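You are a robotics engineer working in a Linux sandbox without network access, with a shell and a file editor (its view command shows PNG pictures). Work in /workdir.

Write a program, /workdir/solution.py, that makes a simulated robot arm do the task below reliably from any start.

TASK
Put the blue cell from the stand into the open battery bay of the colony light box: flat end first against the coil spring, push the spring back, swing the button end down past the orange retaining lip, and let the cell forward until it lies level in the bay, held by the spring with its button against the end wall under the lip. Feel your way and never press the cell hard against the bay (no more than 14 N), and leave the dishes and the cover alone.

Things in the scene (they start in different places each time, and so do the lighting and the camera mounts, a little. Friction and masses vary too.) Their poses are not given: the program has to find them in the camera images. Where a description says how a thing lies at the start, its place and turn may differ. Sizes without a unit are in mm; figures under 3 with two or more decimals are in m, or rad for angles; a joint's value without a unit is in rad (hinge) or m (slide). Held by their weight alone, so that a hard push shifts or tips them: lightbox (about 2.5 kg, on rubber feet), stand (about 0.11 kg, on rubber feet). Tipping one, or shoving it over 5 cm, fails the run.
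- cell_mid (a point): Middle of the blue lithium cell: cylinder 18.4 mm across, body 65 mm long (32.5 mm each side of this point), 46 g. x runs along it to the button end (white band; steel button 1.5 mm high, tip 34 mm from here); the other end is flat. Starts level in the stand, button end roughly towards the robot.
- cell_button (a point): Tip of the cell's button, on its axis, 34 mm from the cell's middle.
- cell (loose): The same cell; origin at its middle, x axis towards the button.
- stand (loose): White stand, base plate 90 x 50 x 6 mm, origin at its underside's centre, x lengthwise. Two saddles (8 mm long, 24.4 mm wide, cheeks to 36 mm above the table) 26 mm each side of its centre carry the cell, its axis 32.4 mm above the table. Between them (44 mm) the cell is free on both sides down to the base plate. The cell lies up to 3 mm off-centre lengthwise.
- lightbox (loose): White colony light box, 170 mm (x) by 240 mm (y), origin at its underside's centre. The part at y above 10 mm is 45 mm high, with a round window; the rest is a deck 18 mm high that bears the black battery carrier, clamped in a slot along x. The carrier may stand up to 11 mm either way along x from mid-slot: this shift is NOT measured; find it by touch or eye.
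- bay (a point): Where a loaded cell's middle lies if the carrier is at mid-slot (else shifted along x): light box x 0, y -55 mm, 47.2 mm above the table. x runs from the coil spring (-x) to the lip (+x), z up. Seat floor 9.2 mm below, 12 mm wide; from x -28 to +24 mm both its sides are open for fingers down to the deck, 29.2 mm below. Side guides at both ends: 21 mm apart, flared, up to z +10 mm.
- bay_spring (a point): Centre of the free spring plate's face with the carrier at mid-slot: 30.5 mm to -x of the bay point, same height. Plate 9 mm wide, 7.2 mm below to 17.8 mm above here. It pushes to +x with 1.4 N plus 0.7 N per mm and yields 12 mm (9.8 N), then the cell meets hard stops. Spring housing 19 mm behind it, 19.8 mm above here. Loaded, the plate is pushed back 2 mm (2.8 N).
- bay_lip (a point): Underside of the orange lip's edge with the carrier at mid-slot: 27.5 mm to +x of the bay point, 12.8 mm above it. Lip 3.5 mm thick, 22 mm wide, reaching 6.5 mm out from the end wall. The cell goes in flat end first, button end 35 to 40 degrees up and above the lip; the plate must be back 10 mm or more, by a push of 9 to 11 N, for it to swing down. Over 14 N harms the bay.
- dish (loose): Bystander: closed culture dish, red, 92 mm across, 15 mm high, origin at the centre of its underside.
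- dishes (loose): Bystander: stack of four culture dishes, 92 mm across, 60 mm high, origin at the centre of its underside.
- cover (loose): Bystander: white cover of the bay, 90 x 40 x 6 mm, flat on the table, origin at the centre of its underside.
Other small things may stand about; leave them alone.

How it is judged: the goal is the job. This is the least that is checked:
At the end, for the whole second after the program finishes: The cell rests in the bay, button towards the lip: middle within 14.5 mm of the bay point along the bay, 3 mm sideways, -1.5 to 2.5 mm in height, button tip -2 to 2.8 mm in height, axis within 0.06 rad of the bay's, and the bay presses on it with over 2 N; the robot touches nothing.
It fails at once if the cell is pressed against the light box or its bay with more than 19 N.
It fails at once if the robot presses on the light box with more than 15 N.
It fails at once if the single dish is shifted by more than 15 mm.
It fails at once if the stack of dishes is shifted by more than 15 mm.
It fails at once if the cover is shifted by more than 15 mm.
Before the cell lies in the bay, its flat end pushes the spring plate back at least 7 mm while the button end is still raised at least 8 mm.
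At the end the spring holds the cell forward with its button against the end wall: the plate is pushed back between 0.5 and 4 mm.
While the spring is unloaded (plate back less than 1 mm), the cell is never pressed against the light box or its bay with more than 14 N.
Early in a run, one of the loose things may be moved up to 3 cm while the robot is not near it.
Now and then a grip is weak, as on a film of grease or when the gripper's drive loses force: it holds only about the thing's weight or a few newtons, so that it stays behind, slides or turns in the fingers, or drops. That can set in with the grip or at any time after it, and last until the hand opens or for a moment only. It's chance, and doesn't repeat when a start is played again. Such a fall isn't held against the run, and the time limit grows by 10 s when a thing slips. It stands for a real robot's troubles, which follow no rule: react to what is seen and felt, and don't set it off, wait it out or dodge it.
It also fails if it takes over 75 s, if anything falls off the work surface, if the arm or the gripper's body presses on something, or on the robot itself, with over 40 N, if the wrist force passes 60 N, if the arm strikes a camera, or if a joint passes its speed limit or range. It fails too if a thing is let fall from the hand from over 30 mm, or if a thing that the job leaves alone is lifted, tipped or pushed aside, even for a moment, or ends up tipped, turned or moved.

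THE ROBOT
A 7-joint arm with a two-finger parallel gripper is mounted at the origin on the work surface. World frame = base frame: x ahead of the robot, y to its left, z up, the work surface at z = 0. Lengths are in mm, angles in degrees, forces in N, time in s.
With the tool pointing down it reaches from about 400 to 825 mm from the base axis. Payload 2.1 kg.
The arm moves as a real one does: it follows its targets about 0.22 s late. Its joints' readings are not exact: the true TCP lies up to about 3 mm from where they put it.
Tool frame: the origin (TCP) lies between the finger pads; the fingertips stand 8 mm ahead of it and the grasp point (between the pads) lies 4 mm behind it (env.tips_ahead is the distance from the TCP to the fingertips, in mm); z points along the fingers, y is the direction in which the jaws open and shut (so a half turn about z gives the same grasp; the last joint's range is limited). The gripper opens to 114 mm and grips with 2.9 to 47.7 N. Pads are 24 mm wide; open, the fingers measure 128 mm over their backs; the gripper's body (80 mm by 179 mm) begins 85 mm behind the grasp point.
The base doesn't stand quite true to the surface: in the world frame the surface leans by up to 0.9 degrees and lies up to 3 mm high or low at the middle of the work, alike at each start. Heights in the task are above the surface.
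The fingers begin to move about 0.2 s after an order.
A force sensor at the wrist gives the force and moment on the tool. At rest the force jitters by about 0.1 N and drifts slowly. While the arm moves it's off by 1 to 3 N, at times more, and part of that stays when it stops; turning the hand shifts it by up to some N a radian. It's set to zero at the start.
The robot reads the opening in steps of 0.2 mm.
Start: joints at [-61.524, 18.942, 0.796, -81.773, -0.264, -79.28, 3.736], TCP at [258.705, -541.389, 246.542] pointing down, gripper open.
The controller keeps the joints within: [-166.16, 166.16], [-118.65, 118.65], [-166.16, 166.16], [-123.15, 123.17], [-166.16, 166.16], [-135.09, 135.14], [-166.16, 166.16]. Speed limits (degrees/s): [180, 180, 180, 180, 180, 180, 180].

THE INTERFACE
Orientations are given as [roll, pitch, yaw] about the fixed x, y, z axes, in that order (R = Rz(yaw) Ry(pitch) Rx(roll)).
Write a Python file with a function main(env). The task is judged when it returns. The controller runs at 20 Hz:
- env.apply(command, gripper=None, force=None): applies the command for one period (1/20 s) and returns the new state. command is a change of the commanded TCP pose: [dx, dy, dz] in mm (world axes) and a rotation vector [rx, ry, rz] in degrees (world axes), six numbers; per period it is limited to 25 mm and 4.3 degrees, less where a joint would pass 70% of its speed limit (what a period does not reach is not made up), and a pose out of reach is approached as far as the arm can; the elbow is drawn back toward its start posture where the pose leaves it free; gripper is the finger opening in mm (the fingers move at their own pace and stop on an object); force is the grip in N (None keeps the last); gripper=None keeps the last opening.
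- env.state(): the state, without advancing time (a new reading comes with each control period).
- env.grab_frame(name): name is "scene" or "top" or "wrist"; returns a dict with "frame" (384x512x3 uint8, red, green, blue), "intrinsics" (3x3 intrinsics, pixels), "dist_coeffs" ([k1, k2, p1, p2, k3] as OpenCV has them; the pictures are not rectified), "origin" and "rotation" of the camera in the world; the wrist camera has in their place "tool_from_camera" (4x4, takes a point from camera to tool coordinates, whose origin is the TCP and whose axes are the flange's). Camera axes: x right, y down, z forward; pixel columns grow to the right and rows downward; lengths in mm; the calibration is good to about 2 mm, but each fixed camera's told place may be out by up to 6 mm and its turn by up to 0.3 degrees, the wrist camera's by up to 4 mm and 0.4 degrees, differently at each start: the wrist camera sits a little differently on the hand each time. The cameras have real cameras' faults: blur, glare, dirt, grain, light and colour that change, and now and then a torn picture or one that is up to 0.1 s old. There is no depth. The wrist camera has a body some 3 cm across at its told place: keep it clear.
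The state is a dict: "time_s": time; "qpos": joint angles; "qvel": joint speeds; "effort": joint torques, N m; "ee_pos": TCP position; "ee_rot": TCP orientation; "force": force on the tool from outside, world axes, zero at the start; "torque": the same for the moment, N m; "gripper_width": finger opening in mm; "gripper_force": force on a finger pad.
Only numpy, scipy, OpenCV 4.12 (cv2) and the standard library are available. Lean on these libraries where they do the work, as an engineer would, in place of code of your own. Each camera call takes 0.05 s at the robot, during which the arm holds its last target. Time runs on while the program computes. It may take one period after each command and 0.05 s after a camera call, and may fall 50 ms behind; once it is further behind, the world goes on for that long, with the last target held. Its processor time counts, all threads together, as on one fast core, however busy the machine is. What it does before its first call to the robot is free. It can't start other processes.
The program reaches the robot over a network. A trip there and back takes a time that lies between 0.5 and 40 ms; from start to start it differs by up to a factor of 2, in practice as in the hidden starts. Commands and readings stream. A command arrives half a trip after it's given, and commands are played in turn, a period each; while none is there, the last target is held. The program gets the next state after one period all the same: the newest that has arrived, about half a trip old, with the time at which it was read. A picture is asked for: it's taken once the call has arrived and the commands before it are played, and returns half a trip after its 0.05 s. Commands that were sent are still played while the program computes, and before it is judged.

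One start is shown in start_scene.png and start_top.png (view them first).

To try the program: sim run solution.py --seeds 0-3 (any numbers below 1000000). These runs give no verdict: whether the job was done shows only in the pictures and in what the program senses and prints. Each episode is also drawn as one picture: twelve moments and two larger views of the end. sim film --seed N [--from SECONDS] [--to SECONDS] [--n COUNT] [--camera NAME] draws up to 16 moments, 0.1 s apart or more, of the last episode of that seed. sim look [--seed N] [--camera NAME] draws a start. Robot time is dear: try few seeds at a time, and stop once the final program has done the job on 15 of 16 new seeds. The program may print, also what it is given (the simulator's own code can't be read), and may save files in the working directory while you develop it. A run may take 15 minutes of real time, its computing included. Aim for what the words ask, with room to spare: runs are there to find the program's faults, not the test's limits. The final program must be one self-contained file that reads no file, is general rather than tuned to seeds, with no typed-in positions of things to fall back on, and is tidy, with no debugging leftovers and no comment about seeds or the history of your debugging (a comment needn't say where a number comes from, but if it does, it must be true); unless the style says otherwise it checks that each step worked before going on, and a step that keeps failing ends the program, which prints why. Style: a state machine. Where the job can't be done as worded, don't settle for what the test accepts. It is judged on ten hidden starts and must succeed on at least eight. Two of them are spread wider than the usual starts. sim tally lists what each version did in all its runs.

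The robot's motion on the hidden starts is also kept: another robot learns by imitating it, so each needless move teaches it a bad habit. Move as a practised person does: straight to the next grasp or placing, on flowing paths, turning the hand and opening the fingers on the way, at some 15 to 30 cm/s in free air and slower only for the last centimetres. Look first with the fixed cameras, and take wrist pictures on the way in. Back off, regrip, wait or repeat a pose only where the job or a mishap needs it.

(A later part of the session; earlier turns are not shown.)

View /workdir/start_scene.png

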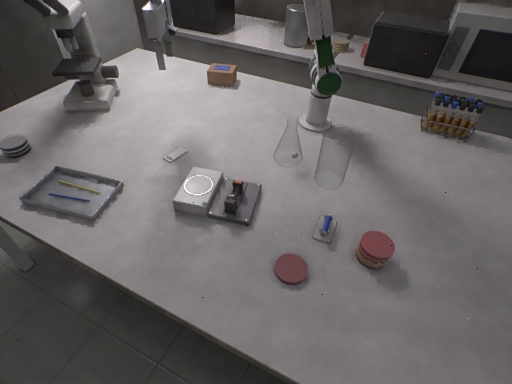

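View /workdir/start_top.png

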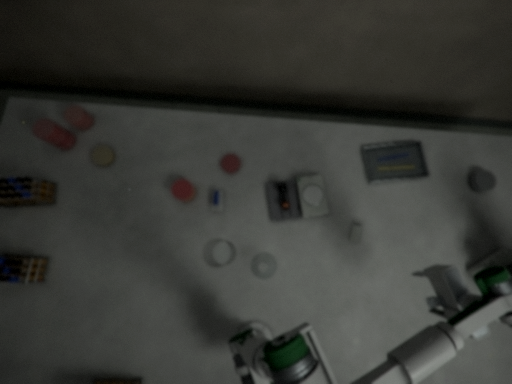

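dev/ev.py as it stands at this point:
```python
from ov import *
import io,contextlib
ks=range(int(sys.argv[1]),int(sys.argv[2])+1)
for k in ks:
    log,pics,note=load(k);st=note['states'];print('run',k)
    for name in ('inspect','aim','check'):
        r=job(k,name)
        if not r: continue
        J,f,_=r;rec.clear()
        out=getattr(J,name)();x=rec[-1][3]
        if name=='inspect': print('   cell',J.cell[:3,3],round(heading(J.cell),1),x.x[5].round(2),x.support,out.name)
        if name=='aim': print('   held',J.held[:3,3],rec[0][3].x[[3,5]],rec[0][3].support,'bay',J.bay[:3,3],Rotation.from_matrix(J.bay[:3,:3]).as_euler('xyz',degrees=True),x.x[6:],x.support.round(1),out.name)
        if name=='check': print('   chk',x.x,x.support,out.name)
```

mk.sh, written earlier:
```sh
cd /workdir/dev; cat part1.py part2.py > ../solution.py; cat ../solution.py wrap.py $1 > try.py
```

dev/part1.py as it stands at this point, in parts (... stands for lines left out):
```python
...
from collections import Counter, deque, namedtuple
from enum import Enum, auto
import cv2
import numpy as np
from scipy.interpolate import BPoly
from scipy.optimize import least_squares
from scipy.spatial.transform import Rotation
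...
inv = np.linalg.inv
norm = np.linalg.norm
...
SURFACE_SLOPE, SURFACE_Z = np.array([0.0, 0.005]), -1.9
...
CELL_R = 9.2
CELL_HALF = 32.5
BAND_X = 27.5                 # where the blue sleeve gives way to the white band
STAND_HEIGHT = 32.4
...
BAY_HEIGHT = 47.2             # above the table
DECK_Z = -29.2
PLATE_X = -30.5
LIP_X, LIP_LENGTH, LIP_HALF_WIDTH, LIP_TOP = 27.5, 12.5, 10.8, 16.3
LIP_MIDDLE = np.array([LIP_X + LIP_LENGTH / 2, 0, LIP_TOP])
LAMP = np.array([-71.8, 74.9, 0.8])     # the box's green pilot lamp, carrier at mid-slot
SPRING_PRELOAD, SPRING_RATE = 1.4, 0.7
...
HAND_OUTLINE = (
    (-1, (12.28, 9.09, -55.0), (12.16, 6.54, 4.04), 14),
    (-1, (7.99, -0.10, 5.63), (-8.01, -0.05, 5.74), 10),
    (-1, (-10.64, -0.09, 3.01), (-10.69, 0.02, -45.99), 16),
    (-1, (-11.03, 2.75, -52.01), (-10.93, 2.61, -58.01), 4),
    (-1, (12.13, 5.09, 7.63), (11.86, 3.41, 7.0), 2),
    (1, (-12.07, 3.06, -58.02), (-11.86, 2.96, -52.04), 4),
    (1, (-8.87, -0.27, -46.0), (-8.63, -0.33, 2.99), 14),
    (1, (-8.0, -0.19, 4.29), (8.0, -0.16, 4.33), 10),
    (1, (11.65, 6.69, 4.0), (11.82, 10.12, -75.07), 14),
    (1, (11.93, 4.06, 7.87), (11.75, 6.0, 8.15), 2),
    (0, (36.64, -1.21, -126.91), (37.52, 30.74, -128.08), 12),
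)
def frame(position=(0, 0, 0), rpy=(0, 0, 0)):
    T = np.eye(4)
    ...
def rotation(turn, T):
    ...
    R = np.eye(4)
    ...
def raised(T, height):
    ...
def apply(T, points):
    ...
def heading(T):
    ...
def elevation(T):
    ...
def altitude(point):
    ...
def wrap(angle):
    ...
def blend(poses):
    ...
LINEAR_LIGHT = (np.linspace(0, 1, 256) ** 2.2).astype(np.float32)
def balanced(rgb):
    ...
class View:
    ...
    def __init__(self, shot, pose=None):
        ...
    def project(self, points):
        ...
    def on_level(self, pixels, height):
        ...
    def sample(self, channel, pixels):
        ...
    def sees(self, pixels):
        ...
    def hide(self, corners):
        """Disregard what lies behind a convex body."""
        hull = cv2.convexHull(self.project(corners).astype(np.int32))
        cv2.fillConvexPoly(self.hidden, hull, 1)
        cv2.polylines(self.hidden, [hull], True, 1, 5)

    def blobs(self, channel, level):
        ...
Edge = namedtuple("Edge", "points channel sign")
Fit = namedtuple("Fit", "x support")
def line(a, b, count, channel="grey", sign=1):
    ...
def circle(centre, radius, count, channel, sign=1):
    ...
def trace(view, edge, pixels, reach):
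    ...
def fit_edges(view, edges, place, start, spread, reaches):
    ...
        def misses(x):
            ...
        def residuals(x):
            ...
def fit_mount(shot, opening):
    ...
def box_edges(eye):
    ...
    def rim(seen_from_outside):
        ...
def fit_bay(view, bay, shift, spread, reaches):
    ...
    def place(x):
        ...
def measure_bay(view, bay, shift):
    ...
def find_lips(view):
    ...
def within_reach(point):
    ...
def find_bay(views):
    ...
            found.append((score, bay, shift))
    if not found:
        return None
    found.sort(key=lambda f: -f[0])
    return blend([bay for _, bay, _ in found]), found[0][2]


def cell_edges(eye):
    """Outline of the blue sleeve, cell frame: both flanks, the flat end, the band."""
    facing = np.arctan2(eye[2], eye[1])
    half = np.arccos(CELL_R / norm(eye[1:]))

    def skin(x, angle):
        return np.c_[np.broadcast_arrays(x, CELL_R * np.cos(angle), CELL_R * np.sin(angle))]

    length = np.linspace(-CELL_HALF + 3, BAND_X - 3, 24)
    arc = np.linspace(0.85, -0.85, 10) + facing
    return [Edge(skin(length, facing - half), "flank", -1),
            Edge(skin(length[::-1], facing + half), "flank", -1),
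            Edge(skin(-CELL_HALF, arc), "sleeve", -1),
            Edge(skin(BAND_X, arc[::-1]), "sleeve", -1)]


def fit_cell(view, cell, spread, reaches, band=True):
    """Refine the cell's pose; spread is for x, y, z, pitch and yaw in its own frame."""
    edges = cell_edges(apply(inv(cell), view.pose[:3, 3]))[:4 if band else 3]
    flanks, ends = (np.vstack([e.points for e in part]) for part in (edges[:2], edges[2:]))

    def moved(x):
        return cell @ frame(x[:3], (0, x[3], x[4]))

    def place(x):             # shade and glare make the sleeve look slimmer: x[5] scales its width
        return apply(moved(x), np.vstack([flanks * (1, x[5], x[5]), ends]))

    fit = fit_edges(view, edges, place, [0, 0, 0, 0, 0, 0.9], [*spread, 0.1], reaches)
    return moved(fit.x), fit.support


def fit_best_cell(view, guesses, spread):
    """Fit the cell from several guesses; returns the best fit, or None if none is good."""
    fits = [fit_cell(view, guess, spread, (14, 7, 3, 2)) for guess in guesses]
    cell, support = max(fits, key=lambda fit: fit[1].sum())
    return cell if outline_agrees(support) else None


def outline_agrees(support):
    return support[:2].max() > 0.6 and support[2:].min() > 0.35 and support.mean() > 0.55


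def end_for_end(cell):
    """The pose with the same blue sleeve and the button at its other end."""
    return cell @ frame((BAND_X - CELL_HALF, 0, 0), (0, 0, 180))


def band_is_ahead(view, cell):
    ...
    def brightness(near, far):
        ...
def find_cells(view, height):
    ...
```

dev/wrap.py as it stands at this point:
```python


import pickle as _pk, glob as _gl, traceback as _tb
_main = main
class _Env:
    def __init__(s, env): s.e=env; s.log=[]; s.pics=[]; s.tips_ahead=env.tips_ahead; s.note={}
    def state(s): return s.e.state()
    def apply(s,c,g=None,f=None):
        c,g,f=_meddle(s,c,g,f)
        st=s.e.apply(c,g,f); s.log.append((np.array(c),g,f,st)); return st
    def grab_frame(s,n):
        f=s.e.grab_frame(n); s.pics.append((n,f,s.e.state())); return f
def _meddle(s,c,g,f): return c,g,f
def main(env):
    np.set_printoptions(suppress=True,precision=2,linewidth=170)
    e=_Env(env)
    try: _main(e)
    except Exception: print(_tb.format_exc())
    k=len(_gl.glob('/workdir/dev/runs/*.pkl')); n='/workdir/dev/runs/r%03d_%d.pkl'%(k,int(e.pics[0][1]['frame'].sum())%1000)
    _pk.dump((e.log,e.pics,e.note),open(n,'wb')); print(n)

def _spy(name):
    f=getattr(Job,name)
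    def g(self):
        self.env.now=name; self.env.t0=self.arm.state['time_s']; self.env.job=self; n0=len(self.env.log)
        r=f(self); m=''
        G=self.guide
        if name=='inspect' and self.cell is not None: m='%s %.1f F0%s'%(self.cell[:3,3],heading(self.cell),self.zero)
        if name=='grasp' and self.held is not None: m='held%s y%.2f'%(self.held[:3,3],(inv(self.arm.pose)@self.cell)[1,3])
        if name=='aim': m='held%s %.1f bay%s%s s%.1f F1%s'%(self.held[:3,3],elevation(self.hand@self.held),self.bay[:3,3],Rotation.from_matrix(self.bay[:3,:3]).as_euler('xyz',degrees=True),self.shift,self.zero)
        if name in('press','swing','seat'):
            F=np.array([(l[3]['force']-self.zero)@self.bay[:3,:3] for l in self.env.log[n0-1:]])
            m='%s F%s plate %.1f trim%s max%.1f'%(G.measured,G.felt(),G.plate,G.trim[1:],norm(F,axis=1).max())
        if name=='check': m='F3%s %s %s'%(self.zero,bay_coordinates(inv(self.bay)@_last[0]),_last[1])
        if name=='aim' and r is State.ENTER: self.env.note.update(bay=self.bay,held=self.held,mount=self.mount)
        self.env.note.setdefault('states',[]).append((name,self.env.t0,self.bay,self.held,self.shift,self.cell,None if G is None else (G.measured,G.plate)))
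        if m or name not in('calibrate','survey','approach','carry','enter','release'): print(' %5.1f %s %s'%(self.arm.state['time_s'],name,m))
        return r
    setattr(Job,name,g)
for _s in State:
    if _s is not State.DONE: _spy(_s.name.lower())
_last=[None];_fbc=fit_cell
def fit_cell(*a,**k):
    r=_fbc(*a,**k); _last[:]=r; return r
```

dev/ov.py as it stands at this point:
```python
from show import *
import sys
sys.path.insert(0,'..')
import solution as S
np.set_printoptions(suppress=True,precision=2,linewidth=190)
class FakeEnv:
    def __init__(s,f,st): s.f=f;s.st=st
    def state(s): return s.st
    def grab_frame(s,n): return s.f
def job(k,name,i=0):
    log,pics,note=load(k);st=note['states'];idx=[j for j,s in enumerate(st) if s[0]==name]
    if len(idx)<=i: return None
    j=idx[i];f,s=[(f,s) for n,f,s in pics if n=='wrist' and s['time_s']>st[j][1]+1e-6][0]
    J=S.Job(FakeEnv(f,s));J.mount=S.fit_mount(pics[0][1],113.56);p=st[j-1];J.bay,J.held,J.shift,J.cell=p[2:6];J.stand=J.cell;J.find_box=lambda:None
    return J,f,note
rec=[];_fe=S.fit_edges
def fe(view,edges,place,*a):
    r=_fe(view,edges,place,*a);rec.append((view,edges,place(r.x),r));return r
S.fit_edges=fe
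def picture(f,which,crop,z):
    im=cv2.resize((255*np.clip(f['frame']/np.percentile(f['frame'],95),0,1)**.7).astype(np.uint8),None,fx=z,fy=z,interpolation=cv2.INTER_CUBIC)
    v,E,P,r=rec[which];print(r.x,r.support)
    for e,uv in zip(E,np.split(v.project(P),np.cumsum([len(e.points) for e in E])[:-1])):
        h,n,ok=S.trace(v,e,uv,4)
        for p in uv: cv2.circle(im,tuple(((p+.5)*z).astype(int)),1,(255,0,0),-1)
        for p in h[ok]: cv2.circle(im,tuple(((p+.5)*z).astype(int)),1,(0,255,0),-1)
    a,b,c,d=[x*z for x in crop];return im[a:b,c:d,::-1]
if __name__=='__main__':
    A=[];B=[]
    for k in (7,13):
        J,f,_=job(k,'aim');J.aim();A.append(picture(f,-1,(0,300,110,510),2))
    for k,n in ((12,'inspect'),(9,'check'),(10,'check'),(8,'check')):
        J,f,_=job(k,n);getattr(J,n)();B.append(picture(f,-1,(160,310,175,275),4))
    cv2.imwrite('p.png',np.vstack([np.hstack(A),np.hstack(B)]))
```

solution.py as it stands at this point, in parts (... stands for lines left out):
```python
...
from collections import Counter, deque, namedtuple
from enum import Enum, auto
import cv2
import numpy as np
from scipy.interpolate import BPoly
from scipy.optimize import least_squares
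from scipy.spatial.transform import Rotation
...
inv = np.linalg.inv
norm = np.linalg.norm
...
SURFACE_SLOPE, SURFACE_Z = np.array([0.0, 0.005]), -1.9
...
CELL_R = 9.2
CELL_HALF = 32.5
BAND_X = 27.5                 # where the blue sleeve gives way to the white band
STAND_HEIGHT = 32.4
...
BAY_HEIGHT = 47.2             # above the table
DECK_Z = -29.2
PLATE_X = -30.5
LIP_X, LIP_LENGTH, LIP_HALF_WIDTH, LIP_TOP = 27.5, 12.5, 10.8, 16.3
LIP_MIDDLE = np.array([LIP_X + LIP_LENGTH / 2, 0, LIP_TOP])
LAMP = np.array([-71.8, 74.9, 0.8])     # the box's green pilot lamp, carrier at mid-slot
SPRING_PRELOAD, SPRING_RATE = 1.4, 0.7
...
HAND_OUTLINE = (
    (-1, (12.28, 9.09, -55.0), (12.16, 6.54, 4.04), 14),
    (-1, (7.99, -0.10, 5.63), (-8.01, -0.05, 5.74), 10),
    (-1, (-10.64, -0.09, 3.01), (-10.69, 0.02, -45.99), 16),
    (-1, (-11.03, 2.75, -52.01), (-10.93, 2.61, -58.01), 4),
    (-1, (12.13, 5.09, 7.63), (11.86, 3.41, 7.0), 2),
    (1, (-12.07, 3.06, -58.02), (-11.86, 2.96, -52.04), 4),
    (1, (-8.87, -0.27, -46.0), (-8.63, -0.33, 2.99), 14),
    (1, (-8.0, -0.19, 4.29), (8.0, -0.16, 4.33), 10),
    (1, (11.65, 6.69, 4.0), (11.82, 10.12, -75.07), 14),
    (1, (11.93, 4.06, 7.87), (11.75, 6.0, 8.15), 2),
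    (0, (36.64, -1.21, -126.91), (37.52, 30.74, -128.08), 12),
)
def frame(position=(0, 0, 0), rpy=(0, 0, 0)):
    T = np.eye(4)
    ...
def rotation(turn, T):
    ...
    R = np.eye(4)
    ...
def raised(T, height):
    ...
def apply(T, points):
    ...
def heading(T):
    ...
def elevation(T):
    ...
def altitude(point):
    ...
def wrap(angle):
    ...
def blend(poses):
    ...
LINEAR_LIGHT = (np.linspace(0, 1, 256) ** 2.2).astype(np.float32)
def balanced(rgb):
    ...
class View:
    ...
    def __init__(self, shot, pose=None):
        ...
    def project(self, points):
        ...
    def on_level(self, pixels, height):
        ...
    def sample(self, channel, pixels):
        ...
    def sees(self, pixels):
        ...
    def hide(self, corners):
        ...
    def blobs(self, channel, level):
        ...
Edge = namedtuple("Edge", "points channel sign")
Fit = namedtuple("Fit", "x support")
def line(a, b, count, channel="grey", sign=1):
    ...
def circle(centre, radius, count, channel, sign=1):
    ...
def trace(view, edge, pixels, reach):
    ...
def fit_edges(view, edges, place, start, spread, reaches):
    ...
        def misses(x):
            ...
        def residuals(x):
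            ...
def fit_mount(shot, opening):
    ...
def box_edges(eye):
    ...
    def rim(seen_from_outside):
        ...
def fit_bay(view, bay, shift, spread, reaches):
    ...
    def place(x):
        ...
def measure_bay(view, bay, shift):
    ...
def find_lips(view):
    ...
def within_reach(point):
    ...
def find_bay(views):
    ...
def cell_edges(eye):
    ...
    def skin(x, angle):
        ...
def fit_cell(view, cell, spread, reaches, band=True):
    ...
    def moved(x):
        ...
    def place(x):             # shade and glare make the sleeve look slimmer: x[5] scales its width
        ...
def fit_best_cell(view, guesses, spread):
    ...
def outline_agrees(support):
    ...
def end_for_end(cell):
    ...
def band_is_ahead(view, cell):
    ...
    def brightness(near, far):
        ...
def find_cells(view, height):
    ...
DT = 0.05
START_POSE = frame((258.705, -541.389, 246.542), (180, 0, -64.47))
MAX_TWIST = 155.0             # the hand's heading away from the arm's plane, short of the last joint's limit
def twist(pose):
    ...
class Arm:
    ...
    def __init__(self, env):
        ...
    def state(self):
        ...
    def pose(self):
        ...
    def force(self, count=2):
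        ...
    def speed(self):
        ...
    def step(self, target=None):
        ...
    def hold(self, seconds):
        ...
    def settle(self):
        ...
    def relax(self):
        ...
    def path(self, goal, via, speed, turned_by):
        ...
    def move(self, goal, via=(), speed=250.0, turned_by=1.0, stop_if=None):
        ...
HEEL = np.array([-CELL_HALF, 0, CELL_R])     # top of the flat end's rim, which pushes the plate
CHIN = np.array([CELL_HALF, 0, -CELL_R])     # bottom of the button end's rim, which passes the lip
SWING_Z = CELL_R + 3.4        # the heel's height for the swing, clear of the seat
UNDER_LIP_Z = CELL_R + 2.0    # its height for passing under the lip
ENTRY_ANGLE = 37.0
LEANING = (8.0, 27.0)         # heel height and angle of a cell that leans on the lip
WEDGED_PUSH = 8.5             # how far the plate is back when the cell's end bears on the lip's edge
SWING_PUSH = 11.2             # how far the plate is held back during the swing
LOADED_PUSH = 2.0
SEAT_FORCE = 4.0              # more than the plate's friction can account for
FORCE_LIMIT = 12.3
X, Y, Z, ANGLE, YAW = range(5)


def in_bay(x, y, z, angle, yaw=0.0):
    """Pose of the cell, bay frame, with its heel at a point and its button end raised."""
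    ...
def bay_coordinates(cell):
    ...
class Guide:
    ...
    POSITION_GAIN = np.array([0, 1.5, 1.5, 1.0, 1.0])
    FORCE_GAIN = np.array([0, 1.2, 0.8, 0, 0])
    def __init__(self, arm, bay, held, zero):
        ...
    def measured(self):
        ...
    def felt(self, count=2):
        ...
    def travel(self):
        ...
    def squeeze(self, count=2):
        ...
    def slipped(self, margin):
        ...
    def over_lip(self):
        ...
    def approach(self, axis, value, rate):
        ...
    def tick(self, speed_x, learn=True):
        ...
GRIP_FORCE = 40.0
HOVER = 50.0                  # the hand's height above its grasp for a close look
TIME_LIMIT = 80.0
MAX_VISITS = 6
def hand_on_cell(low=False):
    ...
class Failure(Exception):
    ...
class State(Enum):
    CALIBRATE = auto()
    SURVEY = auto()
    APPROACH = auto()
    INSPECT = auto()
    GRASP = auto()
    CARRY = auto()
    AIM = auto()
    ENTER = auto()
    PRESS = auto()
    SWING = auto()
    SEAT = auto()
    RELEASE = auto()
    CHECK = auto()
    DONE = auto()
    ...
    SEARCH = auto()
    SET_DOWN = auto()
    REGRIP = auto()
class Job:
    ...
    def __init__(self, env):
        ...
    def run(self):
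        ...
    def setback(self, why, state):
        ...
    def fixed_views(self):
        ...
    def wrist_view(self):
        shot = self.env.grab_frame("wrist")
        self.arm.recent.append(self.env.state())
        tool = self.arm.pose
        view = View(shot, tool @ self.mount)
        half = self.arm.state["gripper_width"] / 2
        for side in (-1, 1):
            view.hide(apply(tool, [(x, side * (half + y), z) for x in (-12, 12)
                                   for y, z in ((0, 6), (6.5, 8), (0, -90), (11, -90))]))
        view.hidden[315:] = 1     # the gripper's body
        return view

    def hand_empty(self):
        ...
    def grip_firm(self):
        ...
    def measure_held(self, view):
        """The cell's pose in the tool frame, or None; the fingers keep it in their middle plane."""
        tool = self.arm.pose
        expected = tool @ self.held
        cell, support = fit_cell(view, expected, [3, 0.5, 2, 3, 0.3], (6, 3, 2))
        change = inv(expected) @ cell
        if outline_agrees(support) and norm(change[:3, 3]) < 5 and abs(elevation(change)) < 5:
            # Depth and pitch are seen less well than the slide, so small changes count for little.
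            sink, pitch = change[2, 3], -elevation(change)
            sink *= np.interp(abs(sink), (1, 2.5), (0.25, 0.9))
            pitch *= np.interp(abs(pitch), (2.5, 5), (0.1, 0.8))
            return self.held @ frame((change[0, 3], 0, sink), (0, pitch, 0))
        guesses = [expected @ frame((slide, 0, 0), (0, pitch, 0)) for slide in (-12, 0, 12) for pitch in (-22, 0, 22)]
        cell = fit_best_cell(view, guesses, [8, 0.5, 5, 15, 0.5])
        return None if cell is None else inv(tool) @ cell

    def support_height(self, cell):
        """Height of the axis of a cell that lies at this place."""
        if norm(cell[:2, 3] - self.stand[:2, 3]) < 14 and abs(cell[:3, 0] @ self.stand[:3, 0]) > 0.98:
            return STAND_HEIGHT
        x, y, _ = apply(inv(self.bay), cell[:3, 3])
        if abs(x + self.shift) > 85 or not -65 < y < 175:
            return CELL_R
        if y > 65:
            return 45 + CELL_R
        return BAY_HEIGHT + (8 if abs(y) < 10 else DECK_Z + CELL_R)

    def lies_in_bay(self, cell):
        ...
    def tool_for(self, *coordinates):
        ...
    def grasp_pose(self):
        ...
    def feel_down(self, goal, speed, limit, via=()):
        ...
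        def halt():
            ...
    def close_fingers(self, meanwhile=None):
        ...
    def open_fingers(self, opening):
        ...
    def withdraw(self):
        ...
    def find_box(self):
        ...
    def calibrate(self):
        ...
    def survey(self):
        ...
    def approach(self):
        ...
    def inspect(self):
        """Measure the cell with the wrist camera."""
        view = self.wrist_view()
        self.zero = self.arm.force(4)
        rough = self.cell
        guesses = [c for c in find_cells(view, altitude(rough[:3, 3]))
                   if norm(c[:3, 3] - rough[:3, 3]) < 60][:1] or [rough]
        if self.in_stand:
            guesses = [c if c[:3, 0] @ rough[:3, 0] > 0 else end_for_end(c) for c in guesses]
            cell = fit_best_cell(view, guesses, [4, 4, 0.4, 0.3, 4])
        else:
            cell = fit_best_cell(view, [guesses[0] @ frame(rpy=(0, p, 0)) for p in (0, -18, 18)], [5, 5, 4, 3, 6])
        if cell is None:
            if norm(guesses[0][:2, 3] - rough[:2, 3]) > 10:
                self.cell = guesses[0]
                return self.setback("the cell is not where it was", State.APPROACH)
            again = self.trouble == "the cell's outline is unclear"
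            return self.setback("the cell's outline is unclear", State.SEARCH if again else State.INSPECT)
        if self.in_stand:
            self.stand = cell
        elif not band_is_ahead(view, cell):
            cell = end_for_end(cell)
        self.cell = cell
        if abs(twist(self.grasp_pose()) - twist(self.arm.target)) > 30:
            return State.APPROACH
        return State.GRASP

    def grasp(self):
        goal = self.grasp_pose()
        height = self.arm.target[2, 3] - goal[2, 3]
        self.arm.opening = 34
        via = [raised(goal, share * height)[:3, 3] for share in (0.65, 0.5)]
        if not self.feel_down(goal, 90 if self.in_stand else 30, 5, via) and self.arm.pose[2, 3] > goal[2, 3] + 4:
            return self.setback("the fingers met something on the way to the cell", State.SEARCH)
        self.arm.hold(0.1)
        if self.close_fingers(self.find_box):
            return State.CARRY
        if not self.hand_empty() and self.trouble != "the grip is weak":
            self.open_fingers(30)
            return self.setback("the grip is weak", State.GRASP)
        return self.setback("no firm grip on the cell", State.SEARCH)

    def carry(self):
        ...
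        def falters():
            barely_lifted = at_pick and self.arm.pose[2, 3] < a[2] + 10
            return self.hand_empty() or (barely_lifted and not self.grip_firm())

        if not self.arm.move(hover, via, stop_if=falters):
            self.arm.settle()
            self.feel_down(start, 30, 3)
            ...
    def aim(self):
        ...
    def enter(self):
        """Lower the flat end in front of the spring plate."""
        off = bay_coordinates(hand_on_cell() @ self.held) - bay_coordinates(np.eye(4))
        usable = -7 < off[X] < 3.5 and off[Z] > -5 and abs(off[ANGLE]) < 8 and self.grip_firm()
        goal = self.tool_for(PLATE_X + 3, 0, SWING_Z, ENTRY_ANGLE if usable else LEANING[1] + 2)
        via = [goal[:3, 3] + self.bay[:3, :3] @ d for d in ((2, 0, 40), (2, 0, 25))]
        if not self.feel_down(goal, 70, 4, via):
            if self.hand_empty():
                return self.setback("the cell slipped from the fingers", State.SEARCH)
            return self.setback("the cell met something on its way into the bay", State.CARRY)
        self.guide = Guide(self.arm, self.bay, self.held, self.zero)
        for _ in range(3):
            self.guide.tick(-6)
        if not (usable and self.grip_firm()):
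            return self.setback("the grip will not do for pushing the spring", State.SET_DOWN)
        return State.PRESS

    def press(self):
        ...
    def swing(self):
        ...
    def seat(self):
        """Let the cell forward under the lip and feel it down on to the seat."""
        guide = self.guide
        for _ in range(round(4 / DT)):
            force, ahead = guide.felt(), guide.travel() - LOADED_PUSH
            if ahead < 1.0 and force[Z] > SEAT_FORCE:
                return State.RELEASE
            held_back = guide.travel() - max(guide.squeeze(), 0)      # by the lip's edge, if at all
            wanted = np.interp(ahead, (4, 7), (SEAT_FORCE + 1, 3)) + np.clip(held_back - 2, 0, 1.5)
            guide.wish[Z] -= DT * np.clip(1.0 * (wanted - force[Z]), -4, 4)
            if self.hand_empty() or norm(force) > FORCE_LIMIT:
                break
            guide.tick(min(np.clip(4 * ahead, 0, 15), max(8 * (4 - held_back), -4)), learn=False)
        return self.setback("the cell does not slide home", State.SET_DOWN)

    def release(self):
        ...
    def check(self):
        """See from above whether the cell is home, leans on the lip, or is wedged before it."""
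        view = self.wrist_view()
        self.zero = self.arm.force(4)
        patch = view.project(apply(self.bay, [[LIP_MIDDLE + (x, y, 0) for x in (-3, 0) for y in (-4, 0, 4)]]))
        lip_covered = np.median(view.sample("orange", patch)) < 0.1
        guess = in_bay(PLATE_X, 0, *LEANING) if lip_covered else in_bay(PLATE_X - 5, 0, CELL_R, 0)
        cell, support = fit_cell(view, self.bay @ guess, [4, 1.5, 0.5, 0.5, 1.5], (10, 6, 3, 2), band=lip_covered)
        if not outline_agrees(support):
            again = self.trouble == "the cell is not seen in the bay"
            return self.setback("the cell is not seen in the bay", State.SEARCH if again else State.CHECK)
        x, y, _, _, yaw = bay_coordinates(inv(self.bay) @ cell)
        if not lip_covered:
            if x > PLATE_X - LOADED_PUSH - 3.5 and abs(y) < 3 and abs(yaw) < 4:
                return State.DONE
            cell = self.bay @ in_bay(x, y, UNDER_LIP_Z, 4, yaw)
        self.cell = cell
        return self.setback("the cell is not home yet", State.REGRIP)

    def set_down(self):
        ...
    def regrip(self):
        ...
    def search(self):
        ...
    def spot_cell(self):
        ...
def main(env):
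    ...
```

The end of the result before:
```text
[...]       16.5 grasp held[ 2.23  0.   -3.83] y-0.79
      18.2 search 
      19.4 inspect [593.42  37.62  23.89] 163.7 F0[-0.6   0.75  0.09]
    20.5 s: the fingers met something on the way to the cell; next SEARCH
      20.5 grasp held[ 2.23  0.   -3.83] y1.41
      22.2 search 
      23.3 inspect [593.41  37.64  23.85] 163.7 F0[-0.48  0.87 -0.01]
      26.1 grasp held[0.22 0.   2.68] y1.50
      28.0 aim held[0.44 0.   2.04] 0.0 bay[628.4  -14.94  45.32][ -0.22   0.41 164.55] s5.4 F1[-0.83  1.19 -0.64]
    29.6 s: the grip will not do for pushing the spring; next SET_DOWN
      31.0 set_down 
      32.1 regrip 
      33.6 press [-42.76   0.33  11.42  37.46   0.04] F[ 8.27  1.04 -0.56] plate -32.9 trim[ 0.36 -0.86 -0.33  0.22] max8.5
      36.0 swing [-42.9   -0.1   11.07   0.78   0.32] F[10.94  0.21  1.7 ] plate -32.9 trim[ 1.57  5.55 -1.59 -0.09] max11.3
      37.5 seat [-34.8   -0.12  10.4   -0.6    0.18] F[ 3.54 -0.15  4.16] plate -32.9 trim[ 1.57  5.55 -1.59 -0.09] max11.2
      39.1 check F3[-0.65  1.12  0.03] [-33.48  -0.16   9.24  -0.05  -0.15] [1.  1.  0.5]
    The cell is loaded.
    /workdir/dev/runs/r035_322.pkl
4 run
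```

```bash
cd /workdir/dev; python3 -c "
from ov import *
A=[];B=[]
for k,i in ((31,1),(34,1),(35,1)):
    J,f,_=job(k,'inspect',i);J.in_stand=False;rec.clear();J.inspect();print([(r[3].x,r[3].support) for r in rec],J.cell[:3,3],S.elevation(J.cell));A.append(picture(f,0,(130,330,140,290),4))
for k,n,i in ((31,'aim',0),(31,'check',0),(34,'check',2)):
    J,f,_=job(k,n,i);rec.clear();getattr(J,n)();B.append(picture(f,0,(130,330,140,290),4))
cv2.imwrite('p.png',np.vstack([np.hstack(A),np.hstack(B)]))"
```

View /workdir/dev/p.png

```text
[(array([ 0.85, -0.81, -0.69,  0.07,  0.17,  0.91]), array([1. , 1. , 0.9, 1. ])), (array([ 1.6 , -1.69, -7.01,  1.77,  2.53,  0.94]), array([1.  , 0.96, 0.9 , 1.  ])), (array([-5.16,  0.73,  7.95, -9.91, -1.02,  0.87]), array([1., 1., 1., 1.]))] [554.39 151.24  17.21] -8.091944815256795
[ 0.85 -0.81 -0.69  0.07  0.17  0.91] [1.  1.  0.9 1. ]
[(array([ 0.01, -0.41,  1.29,  1.3 , -0.06,  0.86]), array([1., 1., 1., 1.])), (array([ 1.23, -0.96, -3.91,  3.21,  2.17,  0.88]), array([0.96, 1.  , 0.9 , 1.  ])), (array([-5.67,  0.69,  8.92, -8.51, -1.07,  0.83]), array([1., 1., 1., 1.]))] [456.05  88.11   9.02] -1.296457020817341
[ 0.01 -0.41  1.29  1.3  -0.06  0.86] [1. 1. 1. 1.]
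[(array([ 0.72, -0.77, -1.49,  0.51,  0.29,  0.93]), array([1., 1., 1., 1.])), (array([ 0.95, -1.3 , -6.85,  3.3 ,  1.98,  0.95]), array([1., 1., 1., 1.])), (array([-4.54,  0.24,  6.86, -8.98, -0.66,  0.89]), array([1., 1., 1., 1.]))] [593.61  37.71  23.99] -0.5127402412341608
[ 0.72 -0.77 -1.49  0.51  0.29  0.93] [1. 1. 1. 1.]
15.8 s: the cell in the fingers is unclear; next AIM
[ 1.94  0.74 -1.49 -0.8  -0.09  0.88] [1. 1. 1. 0.]
20.8 s: the cell is not seen in the bay; next CHECK
[ 2.33 -1.36  0.01 -0.06  1.97  0.95] [1. 1. 0. 1.]
[ 6.02 -0.87  0.01 -0.02 -0.15  0.96] [0.88 0.88 0.8 ]
```

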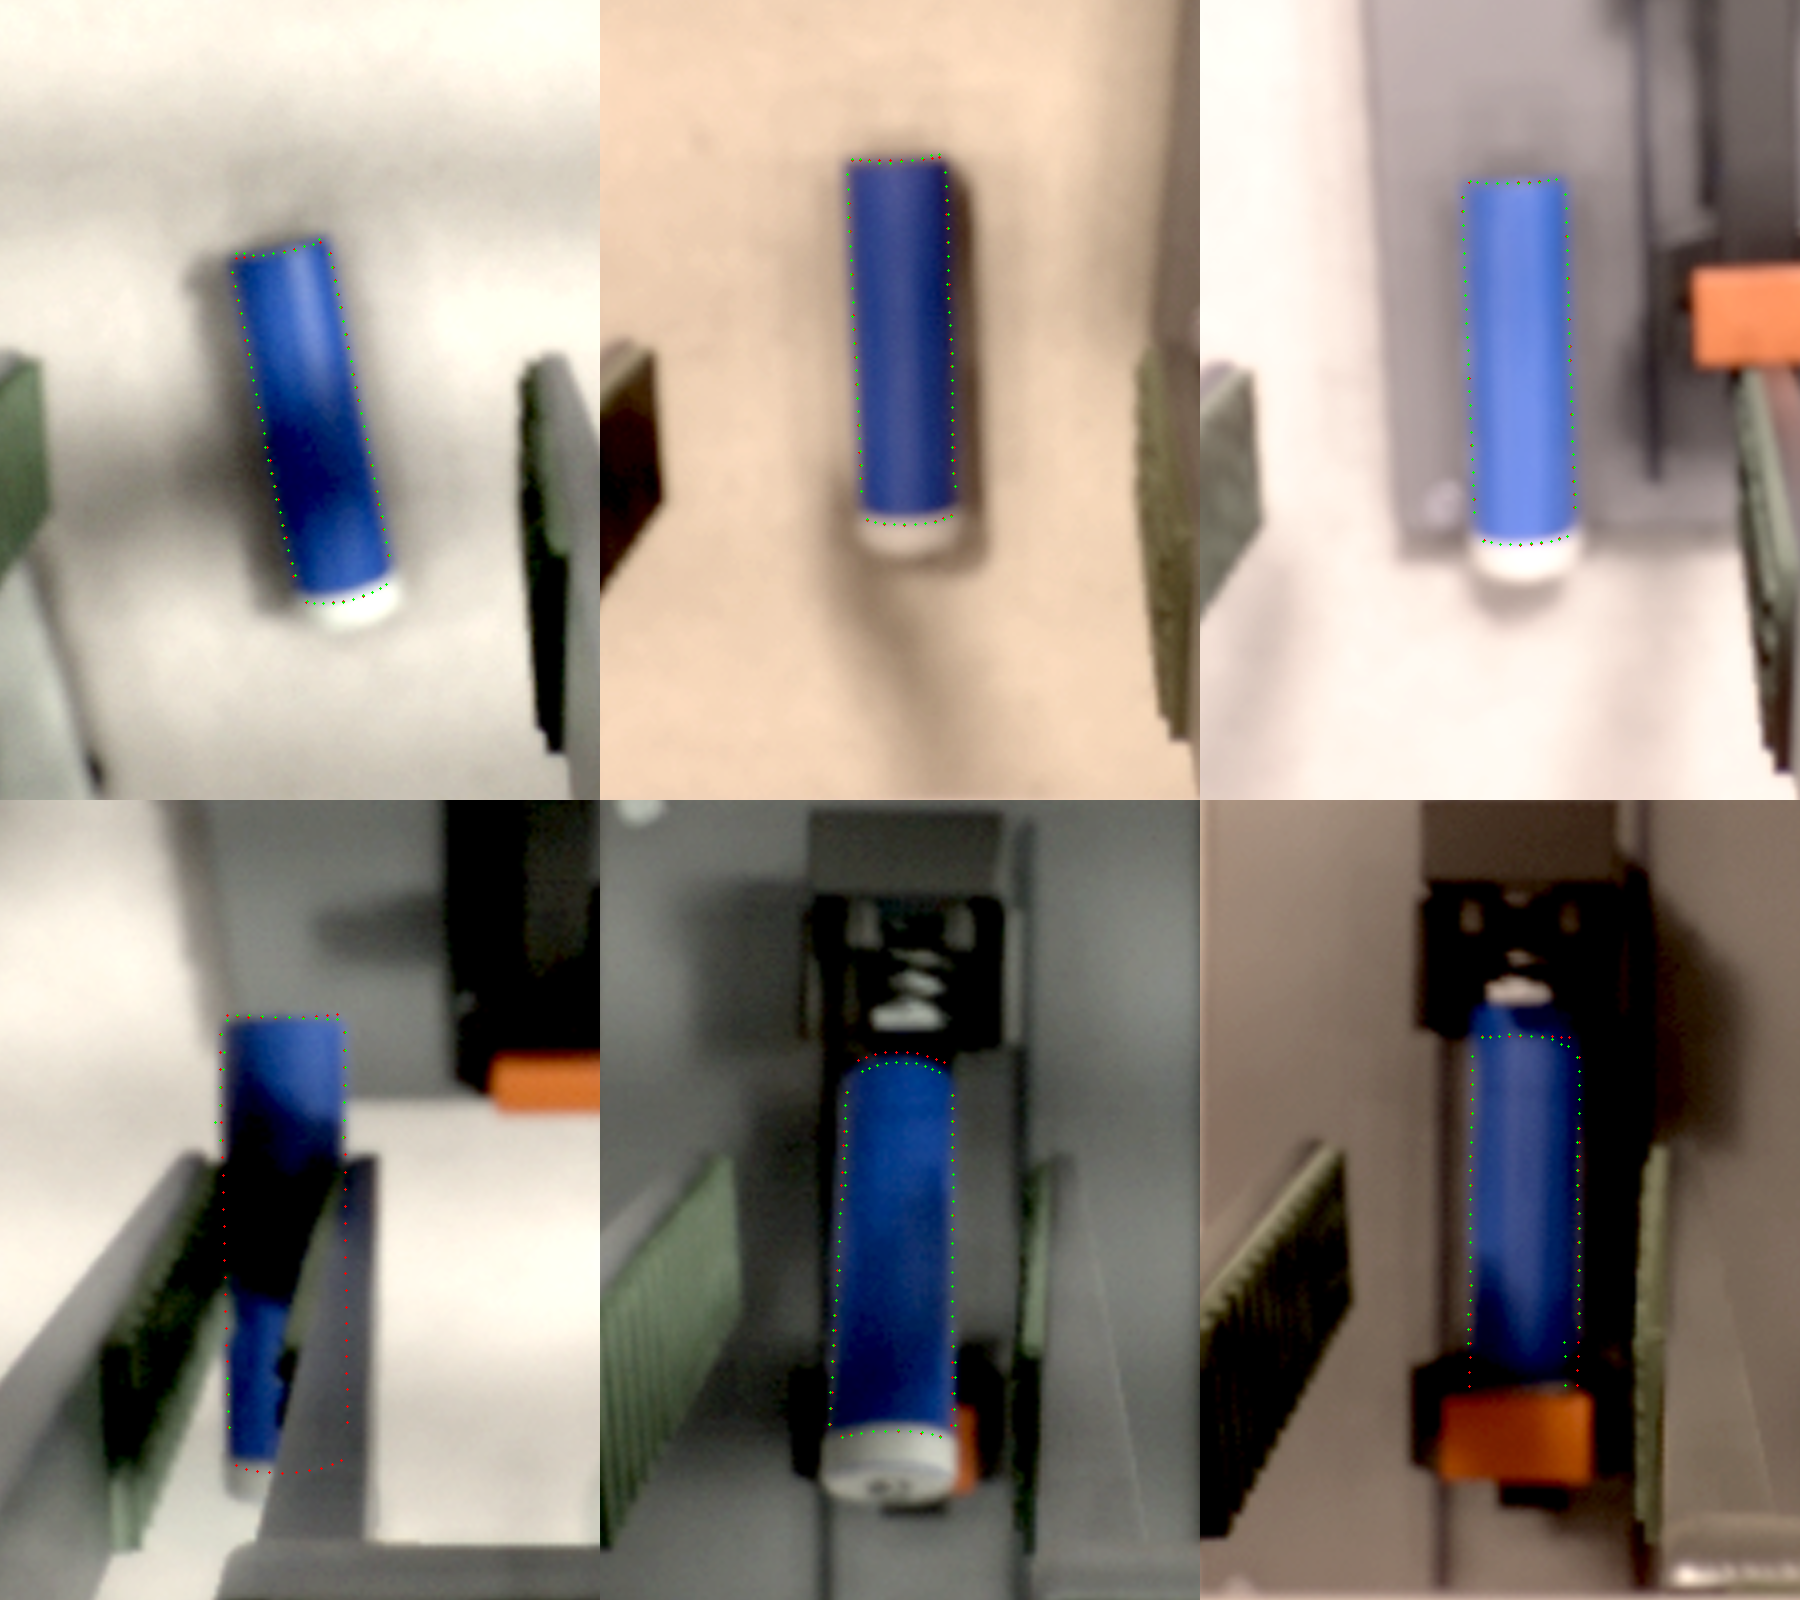

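```bash
cd /workdir/dev; python3 - <<'E'
s=open('part1.py').read()
s=s.replace("cv2.polylines(self.hidden, [hull], True, 1, 5)","cv2.polylines(self.hidden, [hull], True, 1, 3)")
s=s.replace('''def cell_edges(eye):
    """Outline of the blue sleeve, cell frame: both flanks, the flat end, the band."""''','''def cell_edges(eye, ends):
    """Outline of the blue sleeve, cell frame: both flanks, then the flat end and the band.

    ends names the channel in which each end is sought, or None to leave it out.
    """''')
a=s.index('    return [Edge(skin(length');b=s.index('def fit_cell')
s=s[:a]+'''    edges = [Edge(skin(length, facing - half), "flank", -1),
             Edge(skin(length[::-1], facing + half), "flank", -1),
             Edge(skin(-CELL_HALF, arc), ends[0], -1),
             Edge(skin(BAND_X, arc[::-1]), ends[1], -1)]
    return [edge for edge in edges if edge.channel]


'''+s[b:]
s=s.replace("np.linspace(0.85, -0.85, 10) + facing","np.linspace(0.9, -0.9, 12) + facing")
s=s.replace('def fit_cell(view, cell, spread, reaches, band=True):','def fit_cell(view, cell, spread, reaches=(12, 6, 3, 2), ends=("sleeve", "sleeve")):').replace("cell_edges(apply(inv(cell), view.pose[:3, 3]))[:4 if band else 3]","cell_edges(apply(inv(cell), view.pose[:3, 3]), ends)")
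s=s.replace("flanks, ends = (np","flanks, arcs = (np").replace("(1, x[5], x[5]), ends]","(1, x[5], x[5]), arcs]")
s=s.replace('''    """Refine the cell's pose; spread is for x, y, z, pitch and yaw in its own frame."""''','''    """The cell's refined pose, or None; spread is for x, y, z, pitch and yaw in its own frame."""''')
s=s.replace("    return moved(fit.x), fit.support\n","    return moved(fit.x) if fit.support[:2].mean() > 0.55 and fit.support[2:].min() > 0.3 else None\n")
a=s.index('def fit_best_cell');b=s.index('def end_for_end')
s=s[:a]+'''def first_fit(view, guesses, spread):
    """The cell's pose from the first guess that leads to a good fit, or None."""
    return next((cell for cell in (fit_cell(view, g, spread) for g in guesses) if cell is not None), None)


'''+s[b:]
open('part1.py','w').write(s)

s=open('part2.py').read()
s=s.replace('''            view.hide(apply(tool, [(x, side * (half + y), z) for x in (-12, 12)
                                   for y, z in ((0, 6), (6.5, 8), (0, -90), (11, -90))]))
''','''            for width, section in ((10, ((0, 5), (3, 5), (0, -52), (3, -52))),             # pad
                                   (12, ((3, 8), (6.5, 8), (3, -90), (11, -90)))):         # finger
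                view.hide(apply(tool, [(x, side * (half + y), z) for x in (-width, width) for y, z in section]))
''')
a=s.index('        cell, support = fit_cell(view, expected, [3, 0.5');b=s.index('    def support_height')
s=s[:a]+'''        cell = fit_cell(view, expected, [4, 0.5, 2, 3, 0.3], (6, 3, 2))
        if cell is not None:
            # Depth and pitch are seen less well than the slide, so small changes count for little.
            change = inv(expected) @ cell
            sink, pitch = change[2, 3], -elevation(change)
            sink *= np.interp(abs(sink), (1, 2.5), (0.25, 0.9))
            pitch *= np.interp(abs(pitch), (2.5, 5), (0.1, 0.8))
            return self.held @ frame((change[0, 3], 0, sink), (0, pitch, 0))
        slid = [expected @ frame((slide, 0, 0), (0, pitch, 0)) for pitch in (0, -25, 25) for slide in (0, -10, 10)]
        cell = first_fit(view, slid, [8, 0.5, 4, 6, 0.5])
        if cell is None:          # the band may lie in deep shade or behind the gripper
            cell = fit_cell(view, expected, [8, 0.5, 0.1, 0.1, 0.3], (40, 12, 3, 2), ("sleeve", None))
        return None if cell is None else inv(tool) @ cell

'''+s[b:]
a=s.index('        guesses = [c for c in find_cells(view, alt');b=s.index('            again = self.trouble == "the cell\'s outline')
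s=s[:a]+'''        near = [c for c in find_cells(view, altitude(rough[:3, 3])) if norm(c[:3, 3] - rough[:3, 3]) < 60]
        guess = near[0] if near else rough
        guess = guess if guess[:3, 0] @ rough[:3, 0] > 0 else end_for_end(guess)
        cell = fit_cell(view, guess, [4, 4, 0.4, 0.3, 4])
        if cell is None and not self.in_stand:     # it may lie aslant on something
            cell = first_fit(view, [guess @ frame(rpy=(0, pitch, 0)) for pitch in (0, -18, 18)], [5, 5, 8, 6, 6])
        if cell is None:
            if norm(guess[:2, 3] - rough[:2, 3]) > 10:
                self.cell = guess
                return self.setback("the cell is not where it was", State.APPROACH)
'''+s[b:]
a=s.index('        guess = in_bay(PLATE_X, 0, *LEANING) if lip');b=s.index('            again = self.trouble == "the cell is not seen in')
s=s[:a]+'''        if lip_covered:
            guess, ends = in_bay(PLATE_X, 0, *LEANING), (None, "blue")
        else:
            guess, ends = in_bay(PLATE_X - 5, 0, CELL_R, 0), ("blue", None)
        cell = fit_cell(view, self.bay @ guess, [4, 1.5, 0.5, 0.5, 1.5], ends=ends)
        if cell is None:
'''+s[b:]
s=s.replace("self.feel_down(start, 30, 3)","self.feel_down(raised(start, 1.5), 20, 3)")
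s=s.replace("        self.arm.opening = 34\n        via = [raised","        self.arm.opening = 34 if self.in_stand else 28\n        via = [raised")
s=s.replace("bay_coordinates(hand_on_cell() @ self.held)","bay_coordinates(self.hand @ self.held)").replace("and off[Z] > -5 and","and self.held[2, 3] < 3.5 and")
s=s.replace('''            if ahead < 1.0 and force[Z] > SEAT_FORCE:''','''            firm = np.clip(force[X] + 1, SEAT_FORCE, SEAT_FORCE + 1.5)      # more than friction can account for
            if ahead < 1.0 and force[Z] > firm:''').replace("(SEAT_FORCE + 1, 3))","(firm + 1, 3))").replace("SEAT_FORCE = 4.0              # more than the plate's friction can account for","SEAT_FORCE = 4.0")
s=s.replace("np.interp(ahead, (4, 7), (firm + 1, 3))","np.interp(ahead, (2.5, 7), (firm + 1, 2.5))")
open('part2.py','w').write(s)
s=open('wrap.py').read()
s=s.replace("_fbc=fit_cell\ndef fit_cell(*a,**k):\n    r=_fbc(*a,**k); _last[:]=r; return r","_fbc=fit_edges\ndef fit_edges(*a,**k):\n    r=_fbc(*a,**k); _last[:]=r; return r")
s=s.replace("bay_coordinates(inv(self.bay)@_last[0]),_last[1])","_last[0],_last[1])")
open('wrap.py','w').write(s)
E
sh mk.sh; cat > ev.py <<'E'
from ov import *
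for k in range(int(sys.argv[1]),int(sys.argv[2])+1):
    log,pics,note=load(k);st=note['states'];line='%d'%k
    for name in ('inspect','aim','check'):
        r=job(k,name)
        if not r: continue
        J,f,_=r;rec.clear()
        out=getattr(J,name)();x=rec[-1][3]
        if name=='inspect': line+=' cell%s'%x.support.round(1)
        if name=='aim':
            v,E,P,h=rec[0];line+=' held%s%s vis%d n%d bay%s %s'%(h.x[[0,2,3]].round(1),h.support.round(1),v.sees(v.project(P[-12:])).sum(),len(rec),np.r_[np.sort(x.support[:-3])[-3:].mean(),x.support[-3:].min()].round(1),out.name)
        if name=='check': line+=' chk%s%s %s'%(x.x[:2].round(1),x.support.round(1),out.name)
    print(line)
E
sed -i 's/        r=_fe(view/        r=_fe(view/; s/rec.append((view,edges/import copy;vv=copy.copy(view);vv.hidden=view.hidden.copy();rec.append((vv,edges/' ov.py; python3 ev.py 3 35
```

```text
3 cell[1. 1. 1. 1.] held[ 0.6 -1.4  1.4][0.8 1.  1.  1. ] vis7 n2 bay[1. 1.] ENTER chk[ 2.1 -0.5][0.9 1.  0.9] DONE
4 cell[1. 1. 1. 1.] held[ 0.6 -1.1  0.7][1. 1. 1. 1.] vis8 n2 bay[1. 1.] ENTER chk[ 2.1 -0.1][1. 1. 1.] DONE
5 cell[1.  0.9 0.9 1. ] held[ 0.1 -1.8  2.1][1. 1. 1. 1.] vis8 n2 bay[1. 1.] ENTER chk[1.  0.1][1.  1.  0.9] DONE
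6 cell[1. 1. 1. 1.] held[-0.5 -1.5 -3.6][1.  1.  0.5 1. ] vis8 n2 bay[1. 1.] ENTER chk[3.4 0.2][1. 1. 1.] DONE
7 cell[1. 1. 1. 1.] held[ 0.4 -0.4 -0.9][1. 1. 1. 1.] vis7 n2 bay[1. 1.] ENTER
8 cell[1. 1. 1. 1.] held[-0.2  1.  -0.4][1. 1. 1. 1.] vis8 n2 bay[1. 1.] ENTER chk[ 3.4 -0.2][1. 1. 1.] DONE
9 cell[1. 1. 1. 1.] held[-0.6  1.1 -1.6][1.  1.  0.5 1. ] vis7 n2 bay[0.7 1. ] ENTER chk[ 3.4 -0. ][1. 1. 1.] DONE
10 cell[1. 1. 1. 1.] held[ 0.7 -1.3  1.1][1. 1. 1. 1.] vis7 n2 bay[1. 1.] ENTER chk[ 2.5 -0.2][0.9 1.  1. ] DONE
11 cell[1. 1. 1. 1.] held[-0.4  1.3 -0.1][1.  1.  0.8 1. ] vis7 n2 bay[1. 1.] ENTER chk[ 2.1 -0.4][0.9 1.  1. ] DONE
12 cell[0.9 1.  1.  1. ] held[ 0.2 -0.7  0.5][1. 1. 1. 1.] vis8 n2 bay[1. 1.] ENTER chk[ 2.4 -0.3][1. 1. 1.] DONE
13 cell[1. 1. 1. 1.] held[-0.5  1.  -0.2][1. 1. 1. 1.] vis8 n2 bay[1. 1.] ENTER
14 cell[1. 1. 1. 1.] held[ 0.6 -1.5  0.8][1.  0.9 1.  1. ] vis7 n2 bay[0.9 1. ] ENTER chk[ 2.5 -0.3][1.  1.  0.8] DONE
15 cell[1. 1. 1. 1.] held[ 0.2  0.6 -1.3][1.  1.  0.8 1. ] vis7 n2 bay[1. 1.] ENTER chk[ 2.2 -0.3][1. 1. 1.] DONE
16 cell[1. 1. 1. 1.] held[-0.6  0.5 -2. ][1.  1.  0.5 1. ] vis7 n2 bay[0.7 1. ] ENTER chk[ 2.8 -0.2][1. 1. 1.] DONE
17 cell[1. 1. 1. 1.] held[-0.6  0.3 -1. ][1. 1. 1. 1.] vis8 n2 bay[1. 1.] ENTER chk[ 2.4 -0.3][1. 1. 1.] DONE
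18 cell[1. 1. 1. 1.] held[-0.  -3.8  1.2][1. 1. 1. 1.] vis8 n2 bay[1. 1.] ENTER
19 cell[1. 1. 1. 1.] held[ 0.5 -1.2 -1.3][1. 1. 1. 1.] vis6 n2 bay[1. 1.] ENTER chk[ 1.9 -0.2][1.  1.  0.7] DONE
20 cell[1. 1. 1. 1.] held[ 0.2 -0.9  0.8][1. 1. 1. 1.] vis7 n2 bay[1. 1.] ENTER chk[ 1.7 -0.5][1. 1. 1.] DONE
21 cell[0.9 1.  1.  1. ] held[-0.1 -0.   0. ][1.  0.9 1.  1. ] vis7 n2 bay[1. 1.] ENTER chk[ 1.9 -0.6][1. 1. 1.] DONE
22 cell[1. 1. 1. 1.] held[-0.2 -2.1 -4.3][1.  0.9 1.  1. ] vis8 n2 bay[1. 1.] ENTER
23 cell[1. 1. 1. 1.] held[ 0.1 -1.2  0.7][0.9 1.  1.  1. ] vis8 n2 bay[1. 1.] ENTER chk[ 2.5 -0.4][1. 1. 1.] DONE
24 cell[1. 1. 1. 1.] held[ 0.5 -1.2 -1.6][1. 1. 1. 1.] vis8 n2 bay[1. 1.] ENTER chk[ 1.9 -0.7][1.  1.  0.9] DONE
25 cell[1. 1. 1. 1.] held[ 0.4 -1.4 -0.6][1.  0.9 1.  1. ] vis6 n2 bay[1. 1.] ENTER chk[ 2.3 -0.2][1.  1.  0.7] DONE
26 cell[1. 1. 1. 1.] held[ 0.3 -1.   0.2][1. 1. 1. 1.] vis7 n2 bay[1. 1.] ENTER
27 cell[1. 1. 1. 1.] held[-0.2 -0.4  0.2][1.  0.9 1.  1. ] vis7 n2 bay[1. 1.] ENTER chk[-0.5 -1.9][0.9 1.  0.8] DONE
28 cell[1. 1. 1. 1.] held[-0.6 -1.5  0.6][1. 1. 1. 1.] vis7 n2 bay[1. 1.] ENTER chk[ 2.1 -0. ][1. 1. 1.] DONE
29 cell[1. 1. 1. 1.] held[-0.4  1.6 -0.3][1.  0.9 1.  1. ] vis7 n2 bay[0.9 1. ] ENTER chk[4.2 0.1][1.  1.  0.7] DONE
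30 cell[1. 1. 1. 1.] held[-0.1 -0.5  0.3][1.  0.8 1.  1. ] vis7 n2 bay[1. 1.] ENTER chk[ 2.3 -0.2][0.9 1.  0.8] DONE
20.8 s: the cell is not home yet; next REGRIP
31 cell[1.  1.  0.8 1. ] held[ 1.9 -2.2 -0.1][1.  0.9 0.8 1. ] vis4 n2 bay[1. 1.] ENTER chk[ 1.  -1.4][1. 1. 1.] REGRIP
32 cell[1. 1. 1. 1.] held[ 1.  -0.5  0.7][1. 1. 1. 1.] vis8 n2 bay[1. 1.] ENTER chk[ 2.9 -1.2][0.9 1.  0.8] DONE
33 cell[1. 1. 1. 1.] held[ 0.3 -0.4 -3. ][1. 1. 1. 1.] vis8 n2 bay[0.7 1. ] ENTER chk[ 2.3 -0.2][1. 1. 1.] DONE
34 cell[1. 1. 1. 1.] held[ 0.1 -0.5  0.9][1. 1. 1. 1.] vis7 n2 bay[1. 1.] ENTER chk[ 1.1 -0.9][0.9 1.  0.9] DONE
8.9 s: the cell slipped from the fingers; next SEARCH
Traceback (most recent call last):
  File "/workdir/dev/ev.py", line 8, in <module>
    out=getattr(J,name)();x=rec[-1][3]
                            ~~~^^^^
IndexError: list index out of range
```

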